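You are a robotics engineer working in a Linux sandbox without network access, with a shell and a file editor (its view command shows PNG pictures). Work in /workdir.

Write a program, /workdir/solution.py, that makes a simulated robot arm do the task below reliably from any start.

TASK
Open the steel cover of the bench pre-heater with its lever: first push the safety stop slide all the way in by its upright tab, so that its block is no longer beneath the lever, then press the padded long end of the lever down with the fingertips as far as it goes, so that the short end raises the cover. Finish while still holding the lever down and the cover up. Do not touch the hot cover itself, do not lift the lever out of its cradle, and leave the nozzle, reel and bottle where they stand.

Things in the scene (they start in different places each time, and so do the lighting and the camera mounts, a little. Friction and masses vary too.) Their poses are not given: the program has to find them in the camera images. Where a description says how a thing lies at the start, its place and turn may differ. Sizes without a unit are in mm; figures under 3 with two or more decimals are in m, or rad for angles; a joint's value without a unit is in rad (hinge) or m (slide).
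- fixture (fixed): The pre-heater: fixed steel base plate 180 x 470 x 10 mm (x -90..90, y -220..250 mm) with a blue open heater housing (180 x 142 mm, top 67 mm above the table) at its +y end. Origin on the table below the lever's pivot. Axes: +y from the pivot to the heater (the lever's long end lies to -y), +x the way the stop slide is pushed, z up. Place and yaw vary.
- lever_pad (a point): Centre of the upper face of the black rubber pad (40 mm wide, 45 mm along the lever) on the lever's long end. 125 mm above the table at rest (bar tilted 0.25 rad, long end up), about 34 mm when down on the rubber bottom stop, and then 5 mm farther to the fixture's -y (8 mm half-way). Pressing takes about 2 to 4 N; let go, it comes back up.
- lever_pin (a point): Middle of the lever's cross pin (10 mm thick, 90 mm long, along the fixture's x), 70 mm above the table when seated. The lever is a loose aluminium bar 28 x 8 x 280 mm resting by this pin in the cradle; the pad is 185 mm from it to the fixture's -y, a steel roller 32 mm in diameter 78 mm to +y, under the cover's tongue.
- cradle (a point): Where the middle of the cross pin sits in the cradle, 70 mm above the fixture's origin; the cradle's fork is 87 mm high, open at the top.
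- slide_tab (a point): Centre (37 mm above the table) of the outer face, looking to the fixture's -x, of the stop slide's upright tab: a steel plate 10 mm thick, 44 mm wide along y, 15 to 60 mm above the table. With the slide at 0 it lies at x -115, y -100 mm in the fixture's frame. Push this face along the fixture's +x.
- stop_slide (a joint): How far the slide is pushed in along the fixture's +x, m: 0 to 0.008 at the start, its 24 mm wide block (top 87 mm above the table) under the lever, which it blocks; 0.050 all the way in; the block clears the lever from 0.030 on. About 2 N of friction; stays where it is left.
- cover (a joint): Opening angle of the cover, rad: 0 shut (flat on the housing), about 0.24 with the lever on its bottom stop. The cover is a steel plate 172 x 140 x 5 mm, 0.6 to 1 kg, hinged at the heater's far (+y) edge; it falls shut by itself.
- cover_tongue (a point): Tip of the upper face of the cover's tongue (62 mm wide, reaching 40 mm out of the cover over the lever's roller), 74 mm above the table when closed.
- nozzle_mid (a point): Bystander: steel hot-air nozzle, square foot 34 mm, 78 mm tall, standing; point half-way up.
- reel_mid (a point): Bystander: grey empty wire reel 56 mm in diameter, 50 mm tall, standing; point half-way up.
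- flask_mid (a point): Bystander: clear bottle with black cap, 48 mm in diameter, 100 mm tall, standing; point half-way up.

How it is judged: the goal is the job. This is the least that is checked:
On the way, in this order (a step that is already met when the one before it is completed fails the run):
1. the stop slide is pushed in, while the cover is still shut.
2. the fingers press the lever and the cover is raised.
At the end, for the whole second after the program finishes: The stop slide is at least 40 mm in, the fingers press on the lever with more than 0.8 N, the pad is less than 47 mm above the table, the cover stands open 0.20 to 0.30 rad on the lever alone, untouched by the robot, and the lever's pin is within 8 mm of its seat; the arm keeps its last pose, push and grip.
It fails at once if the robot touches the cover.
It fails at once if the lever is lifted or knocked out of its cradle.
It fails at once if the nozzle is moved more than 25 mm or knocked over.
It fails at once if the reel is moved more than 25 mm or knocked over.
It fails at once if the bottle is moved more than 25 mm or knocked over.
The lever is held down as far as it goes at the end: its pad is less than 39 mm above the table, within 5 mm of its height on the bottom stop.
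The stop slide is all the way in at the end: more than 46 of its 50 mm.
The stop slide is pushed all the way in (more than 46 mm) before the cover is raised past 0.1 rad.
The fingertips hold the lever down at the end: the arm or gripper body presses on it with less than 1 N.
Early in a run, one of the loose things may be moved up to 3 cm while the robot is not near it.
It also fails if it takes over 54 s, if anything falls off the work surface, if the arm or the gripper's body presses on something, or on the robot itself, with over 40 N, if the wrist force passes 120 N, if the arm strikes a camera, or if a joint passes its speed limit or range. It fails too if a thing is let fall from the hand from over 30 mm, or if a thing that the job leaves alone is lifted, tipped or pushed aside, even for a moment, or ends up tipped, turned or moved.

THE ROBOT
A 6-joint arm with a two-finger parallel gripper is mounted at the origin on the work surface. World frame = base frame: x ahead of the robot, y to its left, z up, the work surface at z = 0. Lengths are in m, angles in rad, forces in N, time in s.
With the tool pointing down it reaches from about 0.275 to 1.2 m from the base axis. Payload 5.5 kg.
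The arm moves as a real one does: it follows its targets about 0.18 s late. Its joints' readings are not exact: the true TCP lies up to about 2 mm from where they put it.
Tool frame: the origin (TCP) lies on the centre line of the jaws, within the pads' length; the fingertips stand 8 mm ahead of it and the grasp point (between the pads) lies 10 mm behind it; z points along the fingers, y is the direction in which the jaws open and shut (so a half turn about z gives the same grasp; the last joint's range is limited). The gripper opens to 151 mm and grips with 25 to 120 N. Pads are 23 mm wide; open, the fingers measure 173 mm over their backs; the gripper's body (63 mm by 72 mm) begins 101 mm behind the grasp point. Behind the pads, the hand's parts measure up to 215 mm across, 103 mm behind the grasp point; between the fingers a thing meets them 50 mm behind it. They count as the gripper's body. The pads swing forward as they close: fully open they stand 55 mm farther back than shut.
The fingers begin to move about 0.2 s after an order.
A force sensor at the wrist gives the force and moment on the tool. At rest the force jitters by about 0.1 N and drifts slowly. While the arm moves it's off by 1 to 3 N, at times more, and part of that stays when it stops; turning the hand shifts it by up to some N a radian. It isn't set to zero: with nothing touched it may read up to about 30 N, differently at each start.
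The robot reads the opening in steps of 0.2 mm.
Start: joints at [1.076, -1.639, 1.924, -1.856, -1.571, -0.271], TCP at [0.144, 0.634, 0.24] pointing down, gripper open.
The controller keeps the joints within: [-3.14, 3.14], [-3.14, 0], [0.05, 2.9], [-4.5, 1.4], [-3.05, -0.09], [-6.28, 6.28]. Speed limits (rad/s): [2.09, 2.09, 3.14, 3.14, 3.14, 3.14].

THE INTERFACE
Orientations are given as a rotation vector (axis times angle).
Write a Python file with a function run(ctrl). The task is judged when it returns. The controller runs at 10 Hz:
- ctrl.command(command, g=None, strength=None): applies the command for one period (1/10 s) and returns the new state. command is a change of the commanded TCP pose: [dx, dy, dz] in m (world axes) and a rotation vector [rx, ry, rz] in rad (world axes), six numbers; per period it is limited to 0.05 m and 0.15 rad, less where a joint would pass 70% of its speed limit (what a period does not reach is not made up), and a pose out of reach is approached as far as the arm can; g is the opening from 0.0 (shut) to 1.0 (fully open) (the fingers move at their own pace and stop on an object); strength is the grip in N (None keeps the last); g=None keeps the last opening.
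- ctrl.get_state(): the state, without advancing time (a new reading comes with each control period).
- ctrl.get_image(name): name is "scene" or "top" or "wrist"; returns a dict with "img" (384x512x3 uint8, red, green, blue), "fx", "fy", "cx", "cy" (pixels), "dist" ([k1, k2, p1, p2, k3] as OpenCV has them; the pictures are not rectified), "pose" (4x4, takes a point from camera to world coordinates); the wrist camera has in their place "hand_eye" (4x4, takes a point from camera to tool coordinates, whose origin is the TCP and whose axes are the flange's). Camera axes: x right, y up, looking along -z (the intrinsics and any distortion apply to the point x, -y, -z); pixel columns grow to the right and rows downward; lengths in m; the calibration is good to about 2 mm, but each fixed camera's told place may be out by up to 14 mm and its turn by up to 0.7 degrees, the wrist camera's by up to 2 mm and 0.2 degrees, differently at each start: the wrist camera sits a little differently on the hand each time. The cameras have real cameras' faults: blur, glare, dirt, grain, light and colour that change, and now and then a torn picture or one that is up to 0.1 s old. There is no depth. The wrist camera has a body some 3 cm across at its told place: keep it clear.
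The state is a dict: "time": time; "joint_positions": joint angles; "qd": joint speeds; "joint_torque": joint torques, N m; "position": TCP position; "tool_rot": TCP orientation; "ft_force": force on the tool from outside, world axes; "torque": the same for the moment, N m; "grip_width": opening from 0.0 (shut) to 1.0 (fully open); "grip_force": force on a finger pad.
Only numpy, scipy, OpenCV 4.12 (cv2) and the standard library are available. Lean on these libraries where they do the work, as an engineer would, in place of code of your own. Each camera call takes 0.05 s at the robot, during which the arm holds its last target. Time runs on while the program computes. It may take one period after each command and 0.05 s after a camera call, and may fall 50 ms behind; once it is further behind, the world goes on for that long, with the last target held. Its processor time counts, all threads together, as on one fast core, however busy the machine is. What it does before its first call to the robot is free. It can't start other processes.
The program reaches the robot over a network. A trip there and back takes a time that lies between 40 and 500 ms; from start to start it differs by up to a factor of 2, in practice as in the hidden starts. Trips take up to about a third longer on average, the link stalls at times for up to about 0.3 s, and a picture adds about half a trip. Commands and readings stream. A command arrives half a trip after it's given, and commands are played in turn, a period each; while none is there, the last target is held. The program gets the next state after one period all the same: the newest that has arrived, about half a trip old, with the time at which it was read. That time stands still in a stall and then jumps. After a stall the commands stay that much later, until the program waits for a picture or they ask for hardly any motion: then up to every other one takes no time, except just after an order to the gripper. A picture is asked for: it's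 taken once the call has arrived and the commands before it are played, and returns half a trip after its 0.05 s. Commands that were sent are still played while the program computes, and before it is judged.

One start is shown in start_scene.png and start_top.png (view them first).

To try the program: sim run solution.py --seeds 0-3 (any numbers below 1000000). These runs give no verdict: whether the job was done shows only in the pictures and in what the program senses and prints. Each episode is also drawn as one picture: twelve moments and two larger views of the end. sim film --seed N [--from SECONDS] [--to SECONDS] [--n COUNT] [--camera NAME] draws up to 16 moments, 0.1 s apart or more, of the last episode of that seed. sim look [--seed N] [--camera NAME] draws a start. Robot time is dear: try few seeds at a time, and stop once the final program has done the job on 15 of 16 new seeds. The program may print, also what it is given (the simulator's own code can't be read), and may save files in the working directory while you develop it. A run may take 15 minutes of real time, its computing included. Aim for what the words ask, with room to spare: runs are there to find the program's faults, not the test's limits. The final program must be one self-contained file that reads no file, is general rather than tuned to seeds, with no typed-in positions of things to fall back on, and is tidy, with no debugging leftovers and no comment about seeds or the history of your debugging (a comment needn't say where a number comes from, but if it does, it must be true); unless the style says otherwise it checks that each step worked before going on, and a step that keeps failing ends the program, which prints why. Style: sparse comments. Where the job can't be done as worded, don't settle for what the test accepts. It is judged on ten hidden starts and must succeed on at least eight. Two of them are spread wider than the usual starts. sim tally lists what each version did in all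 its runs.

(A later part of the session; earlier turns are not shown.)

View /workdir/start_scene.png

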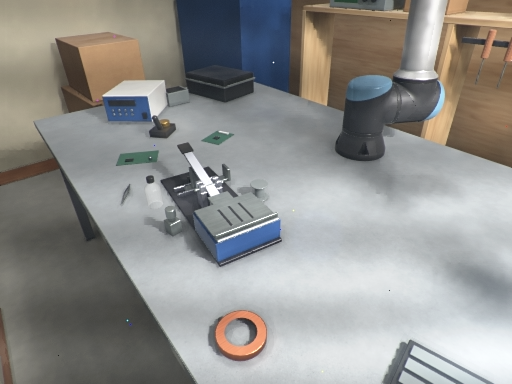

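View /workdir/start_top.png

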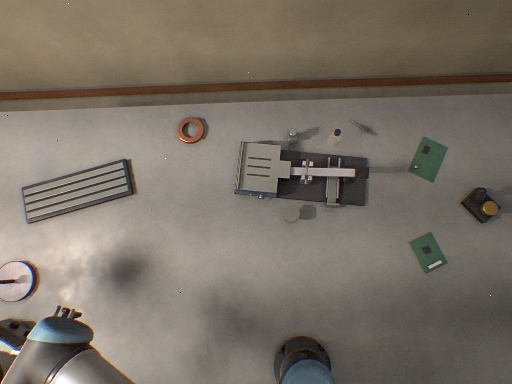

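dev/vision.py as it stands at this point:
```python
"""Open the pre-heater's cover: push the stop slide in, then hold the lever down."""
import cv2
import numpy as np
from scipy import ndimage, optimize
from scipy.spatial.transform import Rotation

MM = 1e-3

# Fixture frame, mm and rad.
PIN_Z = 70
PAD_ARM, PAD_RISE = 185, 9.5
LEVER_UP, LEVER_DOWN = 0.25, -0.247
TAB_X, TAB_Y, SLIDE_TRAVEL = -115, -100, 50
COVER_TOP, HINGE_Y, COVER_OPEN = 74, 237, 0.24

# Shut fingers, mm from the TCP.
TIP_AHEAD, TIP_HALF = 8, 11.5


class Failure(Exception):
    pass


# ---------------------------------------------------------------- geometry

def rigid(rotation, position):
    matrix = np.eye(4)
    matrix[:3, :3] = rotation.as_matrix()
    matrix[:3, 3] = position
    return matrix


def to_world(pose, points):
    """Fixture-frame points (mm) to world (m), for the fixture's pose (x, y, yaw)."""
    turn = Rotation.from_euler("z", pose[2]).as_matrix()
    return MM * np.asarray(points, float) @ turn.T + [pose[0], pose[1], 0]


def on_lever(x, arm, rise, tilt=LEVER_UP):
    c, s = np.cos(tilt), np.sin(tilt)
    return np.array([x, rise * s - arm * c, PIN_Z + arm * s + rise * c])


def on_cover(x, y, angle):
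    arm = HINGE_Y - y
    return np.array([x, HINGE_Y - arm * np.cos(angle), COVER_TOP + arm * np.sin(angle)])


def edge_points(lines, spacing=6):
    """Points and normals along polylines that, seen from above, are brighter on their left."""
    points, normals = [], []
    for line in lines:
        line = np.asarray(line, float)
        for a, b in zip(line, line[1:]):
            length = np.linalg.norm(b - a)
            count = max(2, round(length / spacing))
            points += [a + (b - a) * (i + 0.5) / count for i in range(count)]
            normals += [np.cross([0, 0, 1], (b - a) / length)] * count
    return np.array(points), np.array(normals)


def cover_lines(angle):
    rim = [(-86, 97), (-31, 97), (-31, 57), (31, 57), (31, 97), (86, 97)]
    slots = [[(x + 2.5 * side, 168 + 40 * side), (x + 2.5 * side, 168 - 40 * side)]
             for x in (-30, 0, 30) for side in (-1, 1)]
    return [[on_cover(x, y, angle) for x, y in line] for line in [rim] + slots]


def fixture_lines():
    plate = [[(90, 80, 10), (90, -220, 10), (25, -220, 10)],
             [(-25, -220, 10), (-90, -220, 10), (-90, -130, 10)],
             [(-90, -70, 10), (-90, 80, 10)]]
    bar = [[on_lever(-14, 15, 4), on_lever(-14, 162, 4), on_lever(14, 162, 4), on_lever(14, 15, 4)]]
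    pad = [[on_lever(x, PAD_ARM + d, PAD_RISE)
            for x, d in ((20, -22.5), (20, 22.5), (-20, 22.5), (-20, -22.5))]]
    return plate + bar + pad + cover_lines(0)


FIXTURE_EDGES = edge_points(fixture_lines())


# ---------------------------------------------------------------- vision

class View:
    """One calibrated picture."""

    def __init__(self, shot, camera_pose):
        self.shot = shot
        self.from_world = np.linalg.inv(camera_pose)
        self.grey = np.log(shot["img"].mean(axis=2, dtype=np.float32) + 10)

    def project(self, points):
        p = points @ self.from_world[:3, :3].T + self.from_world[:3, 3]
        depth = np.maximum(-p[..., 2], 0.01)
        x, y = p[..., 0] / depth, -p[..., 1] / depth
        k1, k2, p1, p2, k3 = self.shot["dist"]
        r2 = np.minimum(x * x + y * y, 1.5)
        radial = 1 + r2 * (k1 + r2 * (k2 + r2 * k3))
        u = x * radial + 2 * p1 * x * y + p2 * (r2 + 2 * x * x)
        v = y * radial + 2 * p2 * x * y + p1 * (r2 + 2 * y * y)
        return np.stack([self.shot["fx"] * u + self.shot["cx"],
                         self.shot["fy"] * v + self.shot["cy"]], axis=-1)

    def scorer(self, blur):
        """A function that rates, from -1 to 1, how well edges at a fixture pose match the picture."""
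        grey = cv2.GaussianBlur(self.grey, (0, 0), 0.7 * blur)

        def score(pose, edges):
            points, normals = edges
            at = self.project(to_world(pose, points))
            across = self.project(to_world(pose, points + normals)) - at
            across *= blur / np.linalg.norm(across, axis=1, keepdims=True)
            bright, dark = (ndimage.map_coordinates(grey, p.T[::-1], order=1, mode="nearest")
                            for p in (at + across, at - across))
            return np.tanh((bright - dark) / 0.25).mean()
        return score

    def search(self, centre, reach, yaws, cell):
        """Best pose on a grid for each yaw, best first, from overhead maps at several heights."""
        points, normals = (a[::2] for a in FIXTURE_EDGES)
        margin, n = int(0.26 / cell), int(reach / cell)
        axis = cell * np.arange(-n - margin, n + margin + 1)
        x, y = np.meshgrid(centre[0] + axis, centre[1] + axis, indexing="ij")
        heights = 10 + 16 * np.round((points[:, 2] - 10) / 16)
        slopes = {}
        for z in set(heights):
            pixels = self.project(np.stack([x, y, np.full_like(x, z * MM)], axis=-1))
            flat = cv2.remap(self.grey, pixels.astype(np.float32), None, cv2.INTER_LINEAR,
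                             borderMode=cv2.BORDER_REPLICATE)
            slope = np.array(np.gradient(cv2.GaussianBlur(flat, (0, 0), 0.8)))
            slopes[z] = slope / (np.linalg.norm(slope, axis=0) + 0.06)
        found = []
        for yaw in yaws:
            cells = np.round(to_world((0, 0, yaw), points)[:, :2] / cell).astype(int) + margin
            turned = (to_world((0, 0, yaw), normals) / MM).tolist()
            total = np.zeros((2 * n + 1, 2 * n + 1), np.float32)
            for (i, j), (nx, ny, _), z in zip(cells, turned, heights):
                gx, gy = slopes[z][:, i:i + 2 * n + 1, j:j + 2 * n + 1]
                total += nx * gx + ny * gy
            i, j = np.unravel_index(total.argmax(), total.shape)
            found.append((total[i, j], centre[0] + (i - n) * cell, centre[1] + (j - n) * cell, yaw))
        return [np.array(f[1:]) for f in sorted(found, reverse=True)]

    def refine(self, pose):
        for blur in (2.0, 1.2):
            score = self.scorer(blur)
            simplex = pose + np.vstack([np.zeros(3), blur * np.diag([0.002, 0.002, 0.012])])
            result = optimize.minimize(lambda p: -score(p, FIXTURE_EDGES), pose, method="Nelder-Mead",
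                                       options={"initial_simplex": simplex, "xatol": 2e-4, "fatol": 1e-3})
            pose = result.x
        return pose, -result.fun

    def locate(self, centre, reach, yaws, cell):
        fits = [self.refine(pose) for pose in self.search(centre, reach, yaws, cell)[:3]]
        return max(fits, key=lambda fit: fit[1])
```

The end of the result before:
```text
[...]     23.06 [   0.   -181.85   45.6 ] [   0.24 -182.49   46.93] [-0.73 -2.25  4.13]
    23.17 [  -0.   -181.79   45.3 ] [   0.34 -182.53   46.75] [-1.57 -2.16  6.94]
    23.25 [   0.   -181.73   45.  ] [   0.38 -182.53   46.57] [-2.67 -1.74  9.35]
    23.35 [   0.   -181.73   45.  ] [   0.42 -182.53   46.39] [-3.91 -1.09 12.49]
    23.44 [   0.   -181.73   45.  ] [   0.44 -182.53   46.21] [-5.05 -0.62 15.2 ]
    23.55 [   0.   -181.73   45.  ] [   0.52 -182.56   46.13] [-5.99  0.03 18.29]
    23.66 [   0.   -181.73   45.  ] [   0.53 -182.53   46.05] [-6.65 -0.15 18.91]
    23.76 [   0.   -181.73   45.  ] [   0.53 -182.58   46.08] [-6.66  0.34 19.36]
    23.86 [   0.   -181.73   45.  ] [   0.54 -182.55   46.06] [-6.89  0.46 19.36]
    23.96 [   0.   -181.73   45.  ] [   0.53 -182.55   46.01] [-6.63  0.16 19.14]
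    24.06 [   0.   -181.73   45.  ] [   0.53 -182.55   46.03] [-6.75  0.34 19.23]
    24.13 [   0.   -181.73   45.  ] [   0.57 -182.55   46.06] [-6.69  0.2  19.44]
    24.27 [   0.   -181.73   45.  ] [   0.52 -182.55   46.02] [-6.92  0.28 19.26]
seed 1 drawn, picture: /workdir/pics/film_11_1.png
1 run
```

```bash
cd /workdir; cat > dev/m3.py <<'E'
import pickle,cv2,numpy as np,glob
d=pickle.load(open(glob.glob('data/c_*')[0],'rb'))
A=[cv2.resize((255*(d[k]['img']/255)**.7).astype(np.uint8)[:260,60:450],None,fx=1.6,fy=1.6,interpolation=cv2.INTER_CUBIC) for k in 'bcd']
B=[cv2.resize(d[k+'_s']['img'][110:305,140:432],A[0].shape[1::-1],interpolation=cv2.INTER_CUBIC) for k in 'bcd']
cv2.imwrite(f'pics/c.png',np.vstack([np.hstack(A),np.hstack(B)])[...,::-1])
E
python3 dev/m3.py
```

View /workdir/pics/c.png

View /workdir/pics/film_11_1.png

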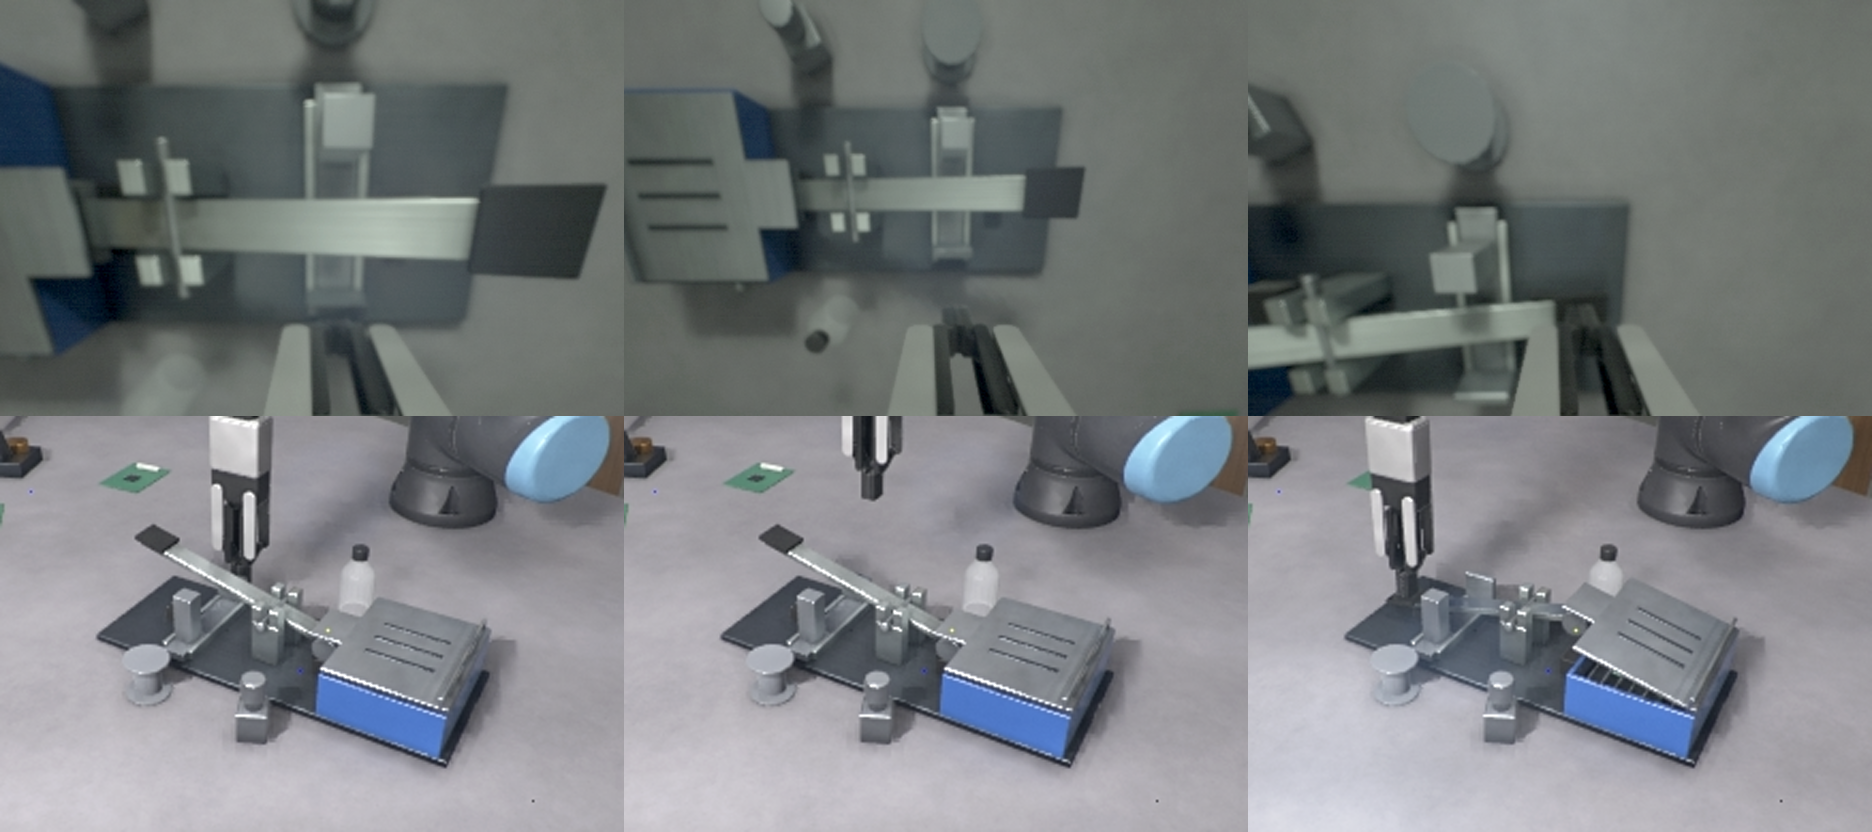

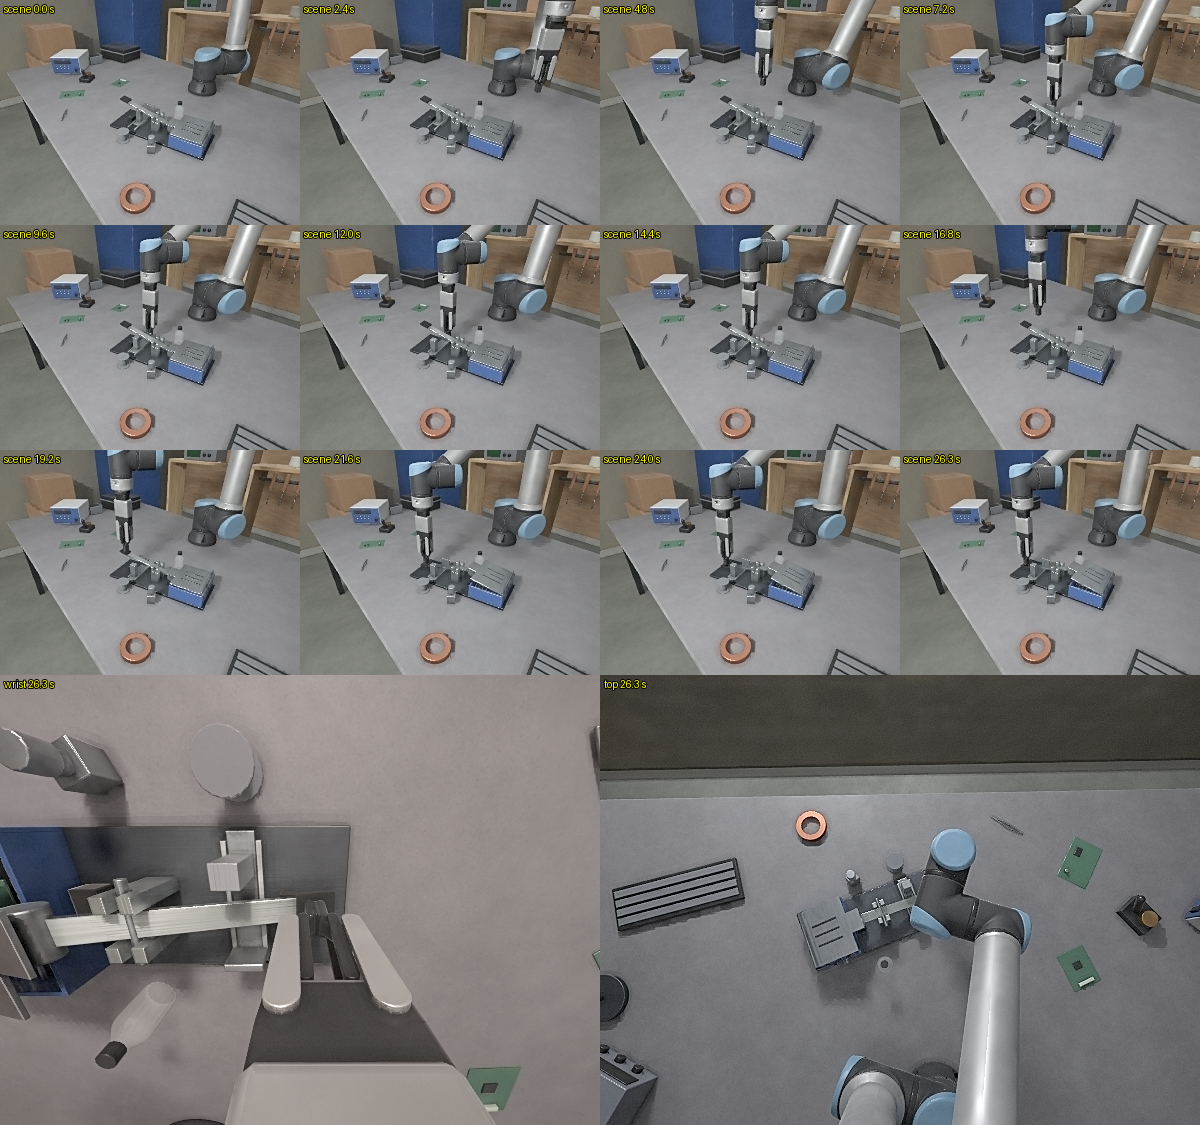

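```bash
cd /workdir; python3 - <<'E'
s=open('dev/vision.py').read()
s=s.replace('''TIP_AHEAD, TIP_HALF = 8, 11.5
''','''TIP_AHEAD, TIP_HALF = 8, 11.5

STOP_WINDOW = 7         # mm either side of where a stop is expected
CREEP = 1.5             # mm/s
STOP_LOAD = (4, 9)      # N, beyond what it takes to move the part
STIFFNESS = 14          # N/mm, arm against a stop
MIN_MATCH = 0.45
ATTEMPTS = 3
LAST_RETRY = 38         # s
''')
s+='''

# ---------------------------------------------------------------- arm

class Arm:
    def __init__(self, ctrl):
        self.ctrl = ctrl
        self.state = ctrl.get_state()
        self.fresh = True
        self.zero = np.array(self.state["ft_force"])
        self.adopt_pose()

    def adopt_pose(self):
        self.target = np.array(self.state["position"])
        self.turn = Rotation.from_rotvec(self.state["tool_rot"])

    def step(self, target, turn=None):
        turn = self.turn if turn is None else turn
        before = self.state["time"]
        self.state = self.ctrl.command(np.r_[target - self.target, (turn * self.turn.inv()).as_rotvec()], g=0.0)
        self.fresh = self.state["time"] > before
        self.target, self.turn = target, turn

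    def settle(self):
        """Hold until the delayed readings show the arm at rest; returns the mean force."""
        start, recent = self.state["time"], []
        for _ in range(25):
            self.step(self.target)
            if self.fresh:
                recent = recent[-2:] + [np.r_[self.state["ft_force"], self.state["position"]]]
                spread = np.ptp(recent, axis=0)
                if (self.state["time"] - start > 0.65 and len(recent) == 3
                        and spread[:3].max() < 0.8 and spread[3:].max() < 0.2 * MM):
                    break
        if not recent:
            raise Failure("no readings from the robot")
        return np.mean(recent, axis=0)[:3]

    def follow(self, curve, seconds, limit, turn=None):
        """Ease along curve(0..1), giving up if the force passes the limit."""
        start = self.turn
        swing = np.zeros(3) if turn is None else (turn * start.inv()).as_rotvec()
        count = 3 + int(15 * max(seconds, np.linalg.norm(swing) / 0.7))
        for s in (1 - np.cos(np.linspace(0, np.pi, count + 1)[1:])) / 2:
            self.step(curve(s), Rotation.from_rotvec(s * swing) * start)
            force = np.linalg.norm(self.state["ft_force"] - self.zero)
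            if force > limit:
                raise Failure(f"unexpected contact of {force:.0f} N")

    def move(self, goal, speed, limit=np.inf, turn=None):
        start = self.target
        self.follow(lambda s: start + s * (goal - start), np.linalg.norm(goal - start) / speed, limit, turn)

    def rise(self, height):
        self.move(np.r_[self.target[:2], max(self.target[2], height * MM)], 0.15)

    def seat(self, direction):
        """Creep from STOP_WINDOW before a stop until resting firmly on it; returns the load."""
        start, moving_force = self.target, self.settle()
        if (moving_force - self.zero) @ -direction > 9:
            raise Failure("stopped short of the end of travel")
        low, high = STOP_LOAD
        for _ in range(6):
            load = (moving_force - self.settle()) @ direction if self.target is not start else 0
            if low <= load <= high:
                return load
            if load > low / 2:
                self.step(self.target + direction * MM * ((low + high) / 2 - load) / STIFFNESS)
                continue
            while (moving_force - self.state["ft_force"]) @ direction < 0.75 * low:
                if (self.target - start) @ direction > 2 * STOP_WINDOW * MM:
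                    raise Failure("no stop where the end of travel should be")
                self.step(self.target + direction * MM * CREEP * 0.1 * self.fresh)
        raise Failure("no steady load on the stop")

    def view(self, name):
        shot = self.ctrl.get_image(name)
        if name != "wrist":
            return View(shot, shot["pose"])
        tool = rigid(Rotation.from_rotvec(self.state["tool_rot"]), self.state["position"])
        return View(shot, tool @ shot["hand_eye"])


# ---------------------------------------------------------------- task

def hand_turn(pose):
    """Fingers down, jaws along the lever, camera on the fixture's +x side."""
    return Rotation.from_euler("xz", [np.pi, pose[2]])


def find_fixture(arm):
    """Rough pose from the fixed cameras, searching the whole bench ahead of the robot."""
    best, best_match = None, MIN_MATCH
    for name in ("top", "scene", "top"):
        pose, match = arm.view(name).locate((0.6, 0), 0.6, np.radians(np.arange(-180, 180, 4)), 0.007)
        if match > best_match:
            best, best_match = pose, match
        if best_match > 0.62:
            break
    if best is None:
        raise Failure("the fixed cameras do not show the fixture")
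    return best


def look_from(arm, pose, spot):
    arm.move(to_world(pose, spot), 0.3, limit=20, turn=hand_turn(pose))
    arm.zero = arm.settle()
    arm.adopt_pose()
    for _ in range(2):
        found, match = arm.view("wrist").locate(pose, 0.06, pose[2] + np.linspace(-0.12, 0.12, 9), 0.004)
        if match > MIN_MATCH:
            return found
    raise Failure(f"the wrist camera does not show the fixture (match {match:.2f})")


def survey(arm, pose):
    """Exact pose from two wrist pictures that agree; ends above the tab."""
    arm.rise(220)
    first = look_from(arm, pose, (-90, -40, 220))
    second = look_from(arm, first, (-120, -80, 170))
    spots = [(TAB_X, TAB_Y, 0), (0, -PAD_ARM, 0)]
    gap = np.linalg.norm(to_world(first, spots) - to_world(second, spots), axis=1).max()
    if gap > 5 * MM:
        raise Failure(f"two wrist pictures disagree by {gap / MM:.0f} mm")
    if arm.state["grip_width"] > 0.02:
        raise Failure("the fingers are not shut")
    return (first + second) / 2


def push_slide(arm, pose):
    def at(slide, height=45):
        return to_world(pose, (TAB_X - TIP_HALF + slide, TAB_Y, height))

    inward = (at(1) - at(0)) / MM
    arm.move(at(-14, 130), 0.15, limit=12, turn=hand_turn(pose))
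    arm.move(at(-14), 0.07, limit=8)
    arm.zero = arm.settle()
    try:
        arm.move(at(SLIDE_TRAVEL - STOP_WINDOW), 0.03, limit=12)
        load = arm.seat(inward)
        travel = (arm.state["position"] - at(0)) @ inward / MM
        print(f"slide on its end stop: {travel:.1f} mm in, {load:.1f} N")
    finally:
        arm.move(arm.target - 12 * MM * inward, 0.04)


def press_lever(arm, pose):
    def at(tilt, above=0):
        lift = TIP_AHEAD + TIP_HALF * abs(np.tan(tilt)) + above
        return to_world(pose, on_lever(0, PAD_ARM, PAD_RISE, tilt) + [0, 0, lift])

    arm.rise(170)
    arm.move(at(LEVER_UP, 34), 0.15, limit=15, turn=hand_turn(pose))
    arm.move(at(LEVER_UP, 8), 0.08, limit=12)
    arm.zero = arm.settle()
    arm.move(at(LEVER_UP), 0.02, limit=12)
    last = LEVER_DOWN + (STOP_WINDOW + 1) / PAD_ARM
    arm.follow(lambda s: at(LEVER_UP + s * (last - LEVER_UP)), 2.5, limit=12)
    load = arm.seat(np.array([0, 0, -1.0]))
    error = (arm.state["position"] - at(LEVER_DOWN))[2] / MM
    print(f"lever on its bottom stop: {error:+.1f} mm from the expected height, {load:.1f} N")


def check_cover(arm, pose):
    """Measure the cover's angle with the scene camera; pose is the fixture as that camera sees it."""
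    angles = np.arange(0, 0.4, 0.01)
    for _ in range(ATTEMPTS):
        score = arm.view("scene").scorer(1.2)
        angle = max(angles, key=lambda a: score(pose, edge_points(cover_lines(a))))
        if abs(angle - COVER_OPEN) < 0.06:
            print(f"cover open {angle:.2f} rad")
            return
    raise Failure(f"the lever is down, but the cover appears to be at {angle:.2f} rad")


def run(ctrl):
    cv2.setNumThreads(1)
    arm = Arm(ctrl)
    try:
        pose = find_fixture(arm)
        shut_view = arm.view("scene")
        slide_in = False
        for attempt in range(1, ATTEMPTS + 1):
            try:
                pose = survey(arm, pose)
                if not slide_in:
                    push_slide(arm, pose)
                    slide_in = True
                press_lever(arm, pose)
                break
            except Failure as failure:
                print(f"attempt {attempt} failed: {failure}")
                arm.rise(220)
                arm.zero = arm.settle()
                if attempt == ATTEMPTS or arm.state["time"] > LAST_RETRY:
                    raise
        seen_pose, _ = shut_view.locate(pose, 0.045, pose[2] + np.linspace(-0.03, 0.03, 3), 0.004)
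        check_cover(arm, seen_pose)
    except Failure as failure:
        print(f"stopped: {failure}")
'''
open('solution.py','w').write(s)
E
cat > dev/t4.py <<'E'
import sys,pickle,time,glob; sys.path.insert(0,'.')
from solution import *
d=pickle.load(open(glob.glob('data/c_*')[0],'rb')); p=d['p']
for v in [d['b_s'],d['c_s'],pickle.load(open('data/start2.pkl','rb'))['scene']]:
    q,m=View(v,v['pose']).locate(p,.045,p[2]+np.linspace(-.03,.03,3),.004); print(p,q,m)
    for k in('c_s','d_s'):
        sc=View(d[k],d[k]['pose']).scorer(1.2); print(np.round([sc(q,edge_points(cover_lines(a))) for a in np.arange(0,.4,.02)],2))
    im=cv2.resize(v['img'],None,fx=4,fy=4,interpolation=cv2.INTER_CUBIC)
    for u in View(v,v['pose']).project(to_world(q,FIXTURE_EDGES[0])): cv2.circle(im,tuple((u*4+1.5).astype(int)),1,(255,0,0),-1)
cv2.imwrite('pics/o.png',im[550:1150,650:1550,::-1])
w=d['a'];v=View(w,w['pose'])
for dy in(.6,1.5,3.14): print('false',v.locate(p,.06,p[2]+dy+np.linspace(-.12,.12,9),.004)[1])
print('false',v.locate(p+[0,.12,0],.06,p[2]+np.linspace(-.12,.12,9),.004)[1],v.locate(p+[0.1,0,0],.06,p[2]+np.linspace(-.12,.12,9),.004)[1])
E
python3 dev/t4.py
```

View /workdir/pics/o.png

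```text
[0.53673713 0.15108873 0.3608615 ] [0.55441201 0.16003635 0.38152534] 0.4416446089744568
[ 0.21  0.23  0.15  0.05 -0.03 -0.09 -0.1  -0.08 -0.08 -0.08 -0.07 -0.04
 -0.01  0.01  0.02  0.03  0.03  0.03  0.03  0.03]
[-0.03 -0.04 -0.04 -0.03 -0.02 -0.02 -0.02  0.01  0.1   0.2   0.24  0.18
  0.03 -0.07 -0.12 -0.14 -0.12 -0.1  -0.09 -0.06]
[0.53673713 0.15108873 0.3608615 ] [0.55441747 0.15995686 0.3816512 ] 0.427952378988266
[ 0.21  0.22  0.14  0.05 -0.04 -0.09 -0.1  -0.08 -0.08 -0.08 -0.07 -0.04
 -0.01  0.01  0.02  0.03  0.03  0.03  0.03  0.03]
[-0.04 -0.04 -0.04 -0.02 -0.02 -0.02 -0.02  0.01  0.1   0.2   0.24  0.18
  0.02 -0.07 -0.12 -0.14 -0.12 -0.1  -0.09 -0.06]
[0.53673713 0.15108873 0.3608615 ] [0.55442546 0.16001235 0.38187298] 0.41057562828063965
[ 0.21  0.22  0.14  0.05 -0.04 -0.09 -0.1  -0.08 -0.08 -0.08 -0.07 -0.04
 -0.01  0.01  0.02  0.03  0.03  0.03  0.03  0.03]
[-0.04 -0.04 -0.04 -0.02 -0.02 -0.02 -0.02  0.01  0.1   0.2   0.24  0.18
  0.02 -0.07 -0.13 -0.14 -0.12 -0.1  -0.09 -0.06]
false 0.10838675498962402
false 0.15500545501708984
false 0.17077450454235077
false 0.20975294709205627 0.17660588026046753
```

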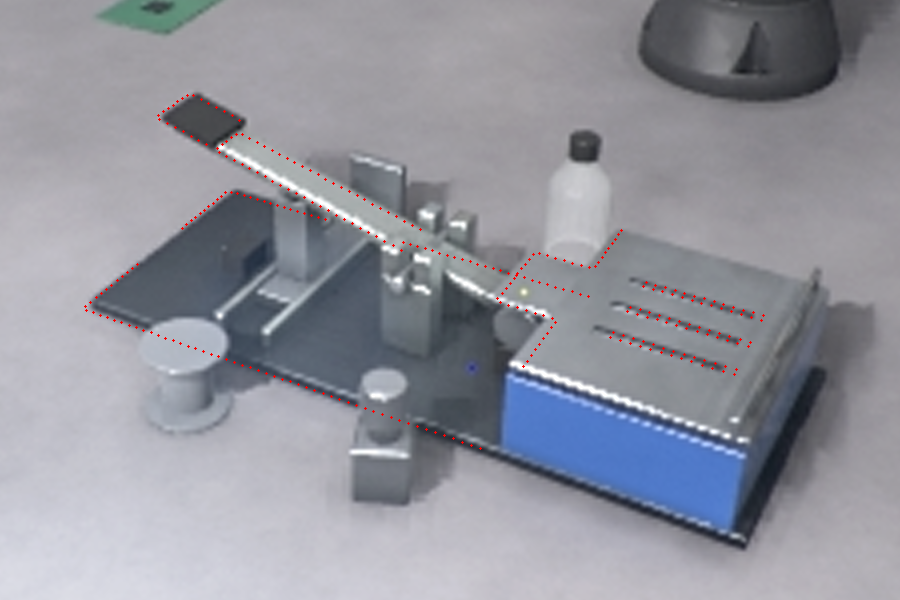

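```bash
cd /workdir; python3 - <<'E'
s=open('solution.py').read()
a=s.index('        start, moving_force = self.target'); b=s.index('        raise Failure("no steady load')
s=s[:a]+'''        start, free = self.target, self.settle()
        if (self.zero - free) @ direction > 9:
            raise Failure("stopped short of the end of travel")
        low, high = STOP_LOAD
        load = 0
        for _ in range(6):
            if load > low / 2:
                self.step(self.target + direction * MM * ((low + high) / 2 - load) / STIFFNESS)
            else:
                while (free - self.state["ft_force"]) @ direction < 0.75 * low:
                    if (self.target - start) @ direction > 2 * STOP_WINDOW * MM:
                        raise Failure("no stop where the end of travel should be")
                    if self.fresh:
                        self.step(self.target + direction * MM * CREEP * PERIOD)
                    else:
                        self.settle()
            load = (free - self.settle()) @ direction
            if low <= load <= high:
                return load
'''+s[b:]
s=s.replace('''                    if self.fresh:
                        self.step(self.target + direction * MM * CREEP * PERIOD)
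                    else:
                        self.settle()
''','''                    advance = CREEP * PERIOD if self.fresh else 0
                    self.step(self.target + direction * MM * advance)
''')
s=s.replace('MM = 1e-3\n','MM = 1e-3\nPERIOD = 0.1\n').replace("int(15 * max(seconds, np.linalg.norm(swing) / 0.7))","int(1.5 * max(seconds, np.linalg.norm(swing) / 0.7) / PERIOD)")
open('solution.py','w').write(s)
E
cat > dev/wrap.txt <<'E'

import pickle
_run=run; _loc=View.locate; _view=Arm.view; _seat=Arm.seat; _step=Arm.step
D={'views':[],'log':[]}
def locate(self,*a):
    r=_loc(self,*a); print('  fit',np.round(r[0],4),round(r[1],2)); D['views'].append((self.name,self.shot,np.linalg.inv(self.from_world),r)); return r
def view(self,n):
    v=_view(self,n); v.name=n; D['last']=v.shot; return v
def seat(self,d):
    t=self.state['time']; r=_seat(self,d); print('  seat',round(t,1),round(self.state['time'],1),np.round(self.state['ft_force']-self.zero,1)); D['seat%d'%abs(d[2])]=_view(self,'wrist').shot,dict(self.state); return r
def step(self,*a):
    _step(self,*a); D['log'].append(np.r_[self.state['time'],self.target,self.state['position'],self.state['ft_force']-self.zero])
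View.locate=locate; Arm.view=view; Arm.seat=seat; Arm.step=step
def run(ctrl):
    _run(ctrl)
    p=D['views'][0][3][0]
    pickle.dump(D,open(f'/workdir/data/r_{int(p[0]*1000)}_{int(p[1]*1000)}.pkl','wb'))
E
cat solution.py dev/wrap.txt > dev/logged.py; sim run dev/logged.py --seeds 10-13
```

```text
seed 10: ran (39.05 s, 0.38 s of it while the program computed)
  peaks (forces smoothed over 0.04 s; joint_speed as a share of its limit): {'wrist_N': 16.03, 'joint_speed': 0.33}
  printed:
      fit [ 0.6195 -0.006  -0.0798] 0.89
      fit [ 0.622  -0.0066 -0.0617] 0.84
      fit [ 0.6214 -0.0067 -0.0627] 0.79
      seat 14.5 21.7 [-8.4 -1.4  5.2]
    slide on its end stop: 49.7 mm in, 6.2 N
      seat 31.8 37.3 [-1.6  1.9  8.4]
    lever on its bottom stop: +1.6 mm from the expected height, 6.1 N
      fit [ 0.6223  0.0081 -0.0716] 0.74
    cover open 0.22 rad
seed 11: ran (39.83 s, 0.28 s of it while the program computed)
  peaks (forces smoothed over 0.04 s; joint_speed as a share of its limit): {'wrist_N': 19.94, 'joint_speed': 0.35}
  printed:
      fit [ 0.5448  0.0254 -0.1346] 0.82
      fit [ 0.5593  0.0264 -0.1254] 0.9
      fit [ 0.5586  0.0266 -0.1257] 0.9
      seat 14.0 21.8 [-8.1 -1.4  5.9]
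    slide on its end stop: 50.4 mm in, 5.4 N
      seat 31.9 38.0 [-2.7  3.  10.5]
    lever on its bottom stop: +0.9 mm from the expected height, 8.3 N
      fit [ 0.5584  0.0192 -0.1287] 0.79
    cover open 0.22 rad
seed 12: ran (37.7 s, 0.36 s of it while the program computed)
  peaks (forces smoothed over 0.04 s; joint_speed as a share of its limit): {'wrist_N': 17.72, 'joint_speed': 0.29}
  printed:
      fit [ 0.5961  0.1406 -0.0687] 0.88
      fit [ 0.6011  0.1329 -0.0453] 0.92
      fit [ 0.6007  0.1329 -0.0464] 0.91
      seat 13.7 19.7 [-8.  -2.2  5.8]
    slide on its end stop: 47.8 mm in, 5.5 N
      seat 29.8 35.8 [-3.   2.3  9.9]
    lever on its bottom stop: +1.1 mm from the expected height, 8.6 N
      fit [ 0.6023  0.1418 -0.0627] 0.68
    cover open 0.22 rad
seed 13: ran (37.61 s, 0.28 s of it while the program computed)
  peaks (forces smoothed over 0.04 s; joint_speed as a share of its limit): {'wrist_N': 19.4, 'joint_speed': 0.3}
  printed:
      fit [ 0.5619  0.1591 -0.0166] 0.85
      fit [ 0.5473  0.148  -0.0013] 0.9
      fit [ 0.5467  0.1483 -0.0029] 0.88
      seat 13.3 19.4 [-7.5 -2.1  5.6]
    slide on its end stop: 48.0 mm in, 5.3 N
      seat 29.8 35.9 [-2.8  3.3 10.4]
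    lever on its bottom stop: +0.7 mm from the expected height, 8.4 N
      fit [ 0.542   0.157  -0.0043] 0.66
    cover open 0.22 rad
seed 10 drawn, picture: /workdir/pics/film_15_10.png
seed 11 drawn, picture: /workdir/pics/film_15_11.png
seed 12 drawn, picture: /workdir/pics/film_15_12.png
seed 13 drawn, picture: /workdir/pics/film_15_13.png
4 run
```

View /workdir/pics/film_15_12.png

```bash
cd /workdir; cat > dev/t5.py <<'E'
import sys,pickle,glob; sys.path.insert(0,'.')
from solution import *
np.set_printoptions(precision=2,suppress=True,linewidth=150)
out=[]
for f in sorted(glob.glob('data/r_*')):
    D=pickle.load(open(f,'rb')); W=[v[3][0] for v in D['views'] if v[0]=='wrist']; p=np.mean(W[-2:],0)
    shot,s=D['seat0']; v=View(shot,rigid(Rotation.from_rotvec(s['tool_rot']),s['position'])@shot['hand_eye'])
    q,m=v.refine(p); sc=v.scorer(1.0)
    def e(x): return edge_points([[(x-12,-88,87),(x-12,-112,87)],[(x+12,-112,87),(x+12,-88,87)]],2)
    xs=np.arange(35,60,.25); S=[sc(q,e(x)) for x in xs]
    print(f,'block x',xs[np.argmax(S)],round(max(S),2),(q-p)*1000,m)
    Y,X=np.meshgrid(np.arange(-60,-140,-.25),np.arange(80,-30,-.25))
    im=cv2.remap(shot['img'],v.project(to_world(q,np.stack([X,Y,X*0+87],-1))).astype(np.float32),None,cv2.INTER_CUBIC)
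    for x in(38,62,14,-14): cv2.line(im,(60,(80-x)*4),(130,(80-x)*4),(255,0,0),1)
    out.append(im)
cv2.imwrite('pics/o.png',np.hstack(out[:6])[...,::-1])
L=D['log'];L=np.array(L)
for l in L[(L[:,0]>17.5)&(L[:,0]<23)]: print(round(l[0],2),(l[1:4]-L[-1,1:4])*1000,(l[4:7]-l[1:4])*1000,l[7:])
E
python3 dev/t5.py
```

View /workdir/pics/o.png

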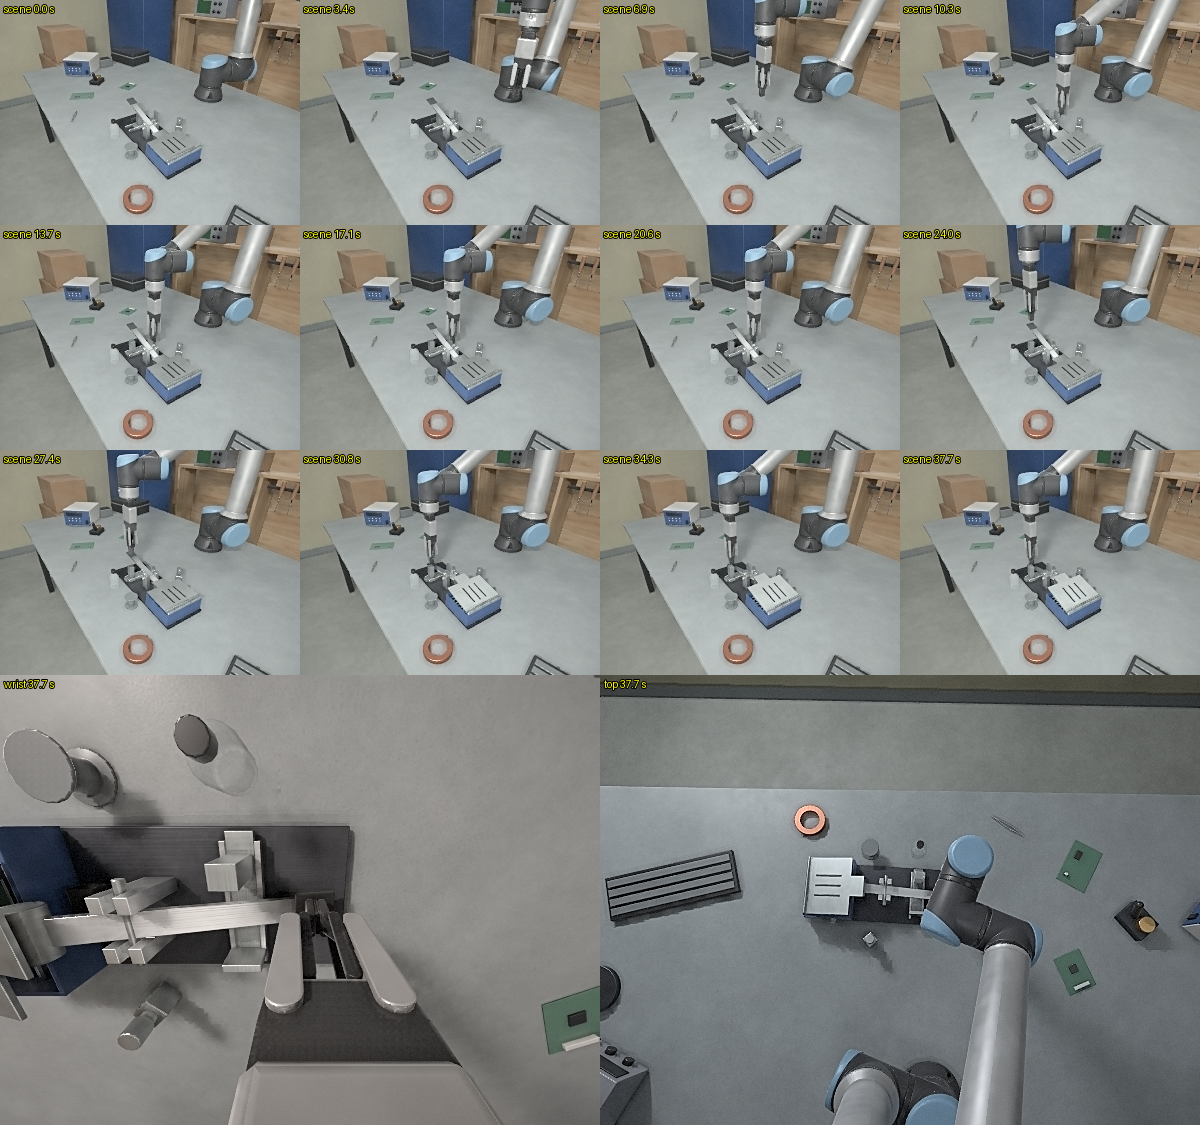

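```text
data/r_544_25.pkl block x 49.75 0.45 [-0.01  0.53  0.93] 0.8776971101760864
data/r_561_159.pkl block x 49.75 0.35 [-0.49  0.05  0.92] 0.7889902591705322
data/r_596_140.pkl block x 50.25 0.31 [-0.32 -0.39  0.77] 0.8170182704925537
data/r_619_-5.pkl block x 49.0 0.33 [-0.28  0.16  2.24] 0.7839407920837402
17.58 [-74.58  87.9   -1.09] [-0.72 -0.1  -0.11] [-2.17 -1.58 -0.51]
17.68 [-74.43  87.89  -1.09] [-0.7  -0.12 -0.09] [-2.54 -1.62 -0.39]
17.78 [-74.28  87.88  -1.09] [-0.69 -0.11 -0.1 ] [-2.33 -1.58 -0.44]
17.88 [-74.13  87.87  -1.09] [-0.71 -0.14 -0.08] [-2.49 -1.58 -0.44]
17.98 [-73.98  87.86  -1.09] [-0.7  -0.13 -0.09] [-2.14 -1.83 -0.36]
18.09 [-73.83  87.85  -1.09] [-0.7  -0.14 -0.09] [-2.31 -1.69 -0.39]
18.18 [-73.68  87.84  -1.09] [-0.71 -0.15 -0.12] [-2.35 -1.73 -0.51]
18.29 [-73.53  87.84  -1.09] [-0.68 -0.13 -0.09] [-2.49 -1.71 -0.43]
18.39 [-73.38  87.83  -1.09] [-0.7  -0.13 -0.08] [-2.2  -1.44 -0.41]
18.47 [-73.23  87.82  -1.09] [-0.7  -0.14 -0.06] [-2.54 -1.54 -0.39]
18.58 [-73.08  87.81  -1.09] [-0.68 -0.14 -0.06] [-2.39 -1.53 -0.46]
18.69 [-72.93  87.8   -1.09] [-0.72 -0.11 -0.12] [-2.39 -1.63 -0.39]
18.78 [-72.78  87.79  -1.09] [-0.68 -0.16 -0.08] [-2.67 -1.56 -0.62]
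18.88 [-72.63  87.78  -1.09] [-0.72 -0.13 -0.11] [-2.34 -1.4  -0.51]
18.99 [-72.49  87.77  -1.09] [-0.7  -0.12 -0.11] [-2.48 -1.71 -0.61]
19.09 [-72.34  87.76  -1.09] [-0.73 -0.12 -0.14] [-2.4  -1.82 -0.42]
19.18 [-72.19  87.75  -1.09] [-0.7  -0.14 -0.09] [-2.45 -1.95 -0.57]
19.29 [-72.04  87.74  -1.09] [-0.7  -0.13 -0.09] [-2.74 -1.48 -0.27]
19.38 [-71.89  87.73  -1.09] [-0.72 -0.12 -0.11] [-2.26 -1.78 -0.35]
19.47 [-71.74  87.72  -1.09] [-0.76 -0.12 -0.12] [-2.54 -1.79 -0.19]
19.58 [-71.59  87.71  -1.09] [-0.71 -0.08 -0.1 ] [-2.28 -1.75 -0.35]
19.69 [-71.44  87.7   -1.09] [-0.73 -0.12 -0.11] [-2.24 -1.74 -0.25]
19.78 [-71.29  87.7   -1.09] [-0.73 -0.09 -0.11] [-2.52 -1.67 -0.34]
19.88 [-71.14  87.69  -1.09] [-0.74 -0.11 -0.13] [-2.44 -1.92 -0.54]
19.98 [-70.99  87.68  -1.09] [-0.76 -0.12 -0.11] [-2.72 -1.8  -0.27]
20.09 [-70.84  87.67  -1.09] [-0.74 -0.1  -0.11] [-3.68 -1.26  0.55]
20.18 [-70.69  87.66  -1.09] [-0.88 -0.08 -0.17] [-5.9  -1.1   2.96]
20.27 [-70.69  87.66  -1.09] [-0.83 -0.11 -0.16] [-7.74 -0.76  5.24]
20.38 [-70.69  87.66  -1.09] [-0.79 -0.11 -0.17] [-10.24  -0.42   7.39]
20.49 [-70.69  87.66  -1.09] [-0.78 -0.11 -0.18] [-11.9   -0.29   9.18]
20.58 [-70.69  87.66  -1.09] [-0.76 -0.11 -0.18] [-12.43  -0.3    9.59]
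20.69 [-70.69  87.66  -1.09] [-0.73 -0.14 -0.14] [-12.53  -0.36   9.68]
20.78 [-70.69  87.66  -1.09] [-0.75 -0.12 -0.16] [-12.6   -0.08   9.71]
20.89 [-70.69  87.66  -1.09] [-0.72 -0.12 -0.16] [-12.8   -0.28  10.02]
20.98 [-70.96  87.68  -1.09] [-0.48 -0.17 -0.16] [-12.7   -0.29   9.98]
21.08 [-70.96  87.68  -1.09] [-0.5  -0.13 -0.19] [-12.88  -0.35   9.86]
21.19 [-70.96  87.68  -1.09] [-0.52 -0.13 -0.18] [-11.02  -0.55   8.12]
21.29 [-70.96  87.68  -1.09] [-0.51 -0.19 -0.16] [-9.45 -1.18  6.39]
21.38 [-70.96  87.68  -1.09] [-0.54 -0.19 -0.15] [-8.87 -1.61  5.7 ]
21.48 [-70.96  87.68  -1.09] [-0.53 -0.18 -0.14] [-8.76 -1.66  5.55]
21.59 [-70.96  87.68  -1.09] [-0.56 -0.16 -0.17] [-8.53 -1.57  5.27]
21.69 [-70.96  87.68  -1.09] [-0.57 -0.15 -0.18] [-8.36 -1.36  5.24]
22.03 [-71.56  87.71  -1.09] [ 0.06 -0.2  -0.16] [-8.47 -1.46  5.27]
22.12 [-73.22  87.82  -1.09] [ 1.67 -0.32 -0.15] [-6.72 -1.63  3.68]
22.23 [-75.62  87.97  -1.09] [ 3.93 -0.38 -0.05] [-0.01  0.05 -0.56]
22.32 [-78.28  88.13  -1.09] [ 5.68 -0.41 -0.03] [-0.07 -0.15 -0.07]
22.43 [-80.69  88.28  -1.09] [ 6.07 -0.44 -0.  ] [ 0.34  0.08 -0.44]
22.53 [-82.35  88.38  -1.09] [ 5.41 -0.37 -0.03] [ 0.2   0.08 -0.45]
22.62 [-82.94  88.42  -1.09] [ 3.87 -0.31  0.  ] [-0.23  0.04 -0.16]
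22.72 [-82.94  88.42   0.27] [ 1.97 -0.16 -1.39] [-0.16  0.08 -0.45]
22.82 [-82.94  88.42   4.31] [ 0.77 -0.11 -5.27] [-0.14  0.1  -0.58]
22.92 [-82.94  88.42  10.84] [  0.21  -0.04 -10.88] [-0.12 -0.07 -0.88]
```

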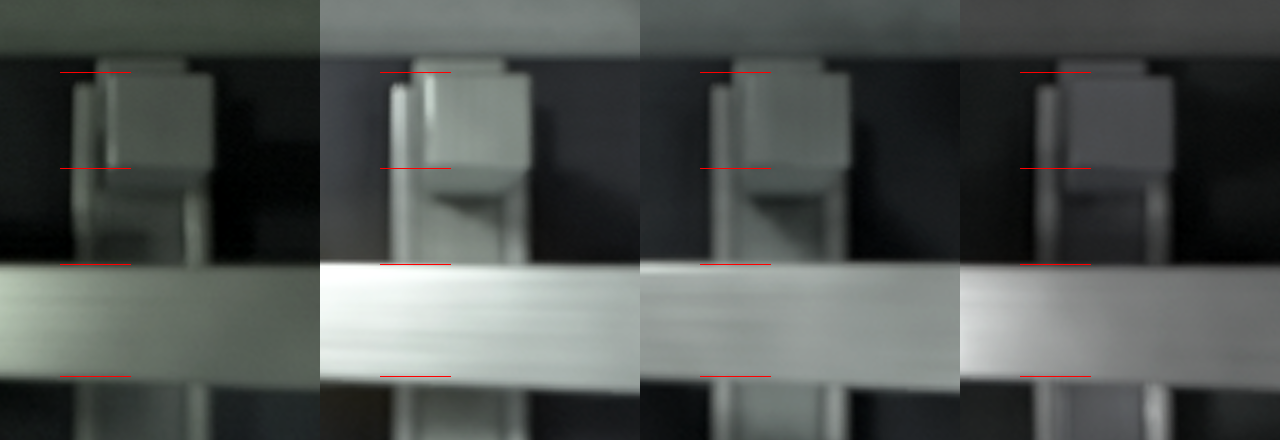

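```bash
cd /workdir; python3 - <<'E'
s=open('solution.py').read()
def r(a,b):
    global s
    assert s.count(a)==1,a; s=s.replace(a,b)
r('STOP_WINDOW = 7 ','STOP_WINDOW = 6 ')
r('''STOP_LOAD = (4, 9)      # N, beyond what it takes to move the part
''','''SLIDE_LOAD = (4, 16)    # N on the stop, beyond what it takes to move the part
LEVER_LOAD = (4, 9)
''')
r('LAST_RETRY = 38         # s\n','TIME_LIMIT = 54         # s\n')
r('def seat(self, direction):','def seat(self, direction, low, high):')
r('        low, high = STOP_LOAD\n','')
r('arm.seat(inward)','arm.seat(inward, *SLIDE_LOAD)')
r('arm.seat(np.array([0, 0, -1.0]))','arm.seat(np.array([0, 0, -1.0]), *LEVER_LOAD)')
r('''        self.move(np.r_[self.target[:2], max(self.target[2], height * MM)], 0.15)
''','''        if self.target[2] < height * MM:
            self.move(np.r_[self.target[:2], height * MM], 0.2)
''')
r('arm.move(to_world(pose, spot), 0.3,','arm.move(to_world(pose, spot), 0.35,')
r('''    arm.move(at(-14, 130), 0.15, limit=12, turn=hand_turn(pose))
    arm.move(at(-14), 0.07, limit=8)''','''    arm.move(at(-14, 130), 0.2, limit=15, turn=hand_turn(pose))
    arm.move(at(-14), 0.08, limit=10)''')
r('''    arm.move(at(LEVER_UP, 34), 0.15, limit=15, turn=hand_turn(pose))
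    arm.move(at(LEVER_UP, 8), 0.08, limit=12)
    arm.zero = arm.settle()
    arm.move(at(LEVER_UP), 0.02, limit=12)
    last = LEVER_DOWN + (STOP_WINDOW + 1) / PAD_ARM
    arm.follow(lambda s: at(LEVER_UP + s * (last - LEVER_UP)), 2.5, limit=12)
''','''    arm.move(at(LEVER_UP, 34), 0.2, limit=15, turn=hand_turn(pose))
    arm.move(at(LEVER_UP, 6), 0.1, limit=15)
    arm.zero = arm.settle()
    arm.move(at(LEVER_UP), 0.03, limit=12)
    last = LEVER_DOWN + (STOP_WINDOW + 1) / PAD_ARM
    arm.follow(lambda s: at(LEVER_UP + s * (last - LEVER_UP)), 2.0, limit=12)
''')
r('''                if attempt == ATTEMPTS or arm.state["time"] > LAST_RETRY:
                    raise
''','''                needed = 18 if slide_in else 28
                if attempt == ATTEMPTS or arm.state["time"] + needed > TIME_LIMIT:
                    raise
''')
open('solution.py','w').write(s)
w=open('dev/wrap.txt').read().replace('def seat(self,d)','def seat(self,d,*a)').replace('_seat(self,d)','_seat(self,d,*a)'); open('dev/wrap.txt','w').write(w)
E
cat solution.py dev/wrap.txt > dev/logged.py; sim run dev/logged.py --seeds 20-25 | grep -v drawn
```

```text
seed 20: ran (34.58 s, 0.32 s of it while the program computed)
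  peaks (forces smoothed over 0.04 s; joint_speed as a share of its limit): {'wrist_N': 15.78, 'joint_speed': 0.4}
  printed:
      fit [ 0.5886 -0.0269  0.1282] 0.87
      fit [ 0.5897 -0.0139  0.1369] 0.91
      fit [ 0.5893 -0.0139  0.1365] 0.89
      seat 13.5 18.7 [-12.6  -2.4   9.3]
    slide on its end stop: 49.0 mm in, 10.3 N
      seat 27.3 32.8 [-3.   2.   9.4]
    lever on its bottom stop: +1.0 mm from the expected height, 7.5 N
      fit [ 0.5846 -0.0176  0.1299] 0.65
    cover open 0.22 rad
seed 21: ran (33.52 s, 0.28 s of it while the program computed)
  peaks (forces smoothed over 0.04 s; joint_speed as a share of its limit): {'wrist_N': 22.57, 'joint_speed': 0.33}
  printed:
      fit [ 0.5616  0.101  -0.1112] 0.89
      fit [ 0.552   0.0907 -0.0919] 0.89
      fit [ 0.551   0.0907 -0.0937] 0.9
      seat 13.4 17.7 [-16.2   0.   16. ]
    slide on its end stop: 47.4 mm in, 14.5 N
      seat 26.4 31.6 [-2.6  2.5  9.8]
    lever on its bottom stop: +1.1 mm from the expected height, 7.7 N
      fit [ 0.5452  0.0834 -0.0931] 0.51
    cover open 0.22 rad
seed 22: ran (33.7 s, 0.28 s of it while the program computed)
  peaks (forces smoothed over 0.04 s; joint_speed as a share of its limit): {'wrist_N': 15.19, 'joint_speed': 0.48}
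  printed:
      fit [ 0.5028 -0.0787  0.1905] 0.81
      fit [ 0.508  -0.0724  0.2083] 0.83
      fit [ 0.5074 -0.0725  0.2085] 0.81
      seat 13.2 17.9 [-12.5  -2.5   8.4]
    slide on its end stop: 48.2 mm in, 10.5 N
      seat 26.6 32.0 [-2.1  1.9 10.2]
    lever on its bottom stop: +0.9 mm from the expected height, 7.4 N
      fit [ 0.4997 -0.0502  0.2072] 0.42
    cover open 0.22 rad
seed 23: ran (33.48 s, 0.28 s of it while the program computed)
  peaks (forces smoothed over 0.04 s; joint_speed as a share of its limit): {'wrist_N': 16.79, 'joint_speed': 0.32}
  printed:
      fit [ 0.542   0.1228 -0.1048] 0.86
      fit [ 0.5431  0.1329 -0.0827] 0.74
      fit [ 0.5429  0.1328 -0.082 ] 0.77
      seat 12.6 18.0 [-12.2  -0.4  11.4]
    slide on its end stop: 49.3 mm in, 10.1 N
      seat 26.6 31.8 [-1.9  2.   8.9]
    lever on its bottom stop: +1.1 mm from the expected height, 6.6 N
      fit [ 0.539   0.1402 -0.0843] 0.63
    cover open 0.22 rad
seed 24: ran (32.57 s, 0.45 s of it while the program computed)
  peaks (forces smoothed over 0.04 s; joint_speed as a share of its limit): {'wrist_N': 15.77, 'joint_speed': 0.37}
  printed:
      fit [0.6198 0.0503 0.1168] 0.91
      fit [0.6345 0.0373 0.1285] 0.75
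      fit [0.6336 0.0367 0.1275] 0.64
      seat 13.0 16.7 [-12.1  -2.5   9.7]
    slide on its end stop: 46.7 mm in, 10.1 N
      seat 25.5 30.7 [-3.1  2.  10.5]
    lever on its bottom stop: +1.5 mm from the expected height, 7.7 N
      fit [0.6364 0.0437 0.1259] 0.66
    cover open 0.22 rad
seed 25: ran (33.93 s, 0.23 s of it while the program computed)
  peaks (forces smoothed over 0.04 s; joint_speed as a share of its limit): {'wrist_N': 17.65, 'joint_speed': 0.4}
  printed:
      fit [0.5583 0.0291 0.0474] 0.88
      fit [0.5713 0.0326 0.0558] 0.88
      fit [0.5708 0.0321 0.055 ] 0.88
      seat 13.0 18.4 [-13.4  -1.2  11.3]
    slide on its end stop: 49.4 mm in, 11.5 N
      seat 27.0 32.1 [-3.3  2.1 10.1]
    lever on its bottom stop: +1.4 mm from the expected height, 7.8 N
      fit [0.5663 0.0419 0.0398] 0.48
    cover open 0.21 rad
6 run
```

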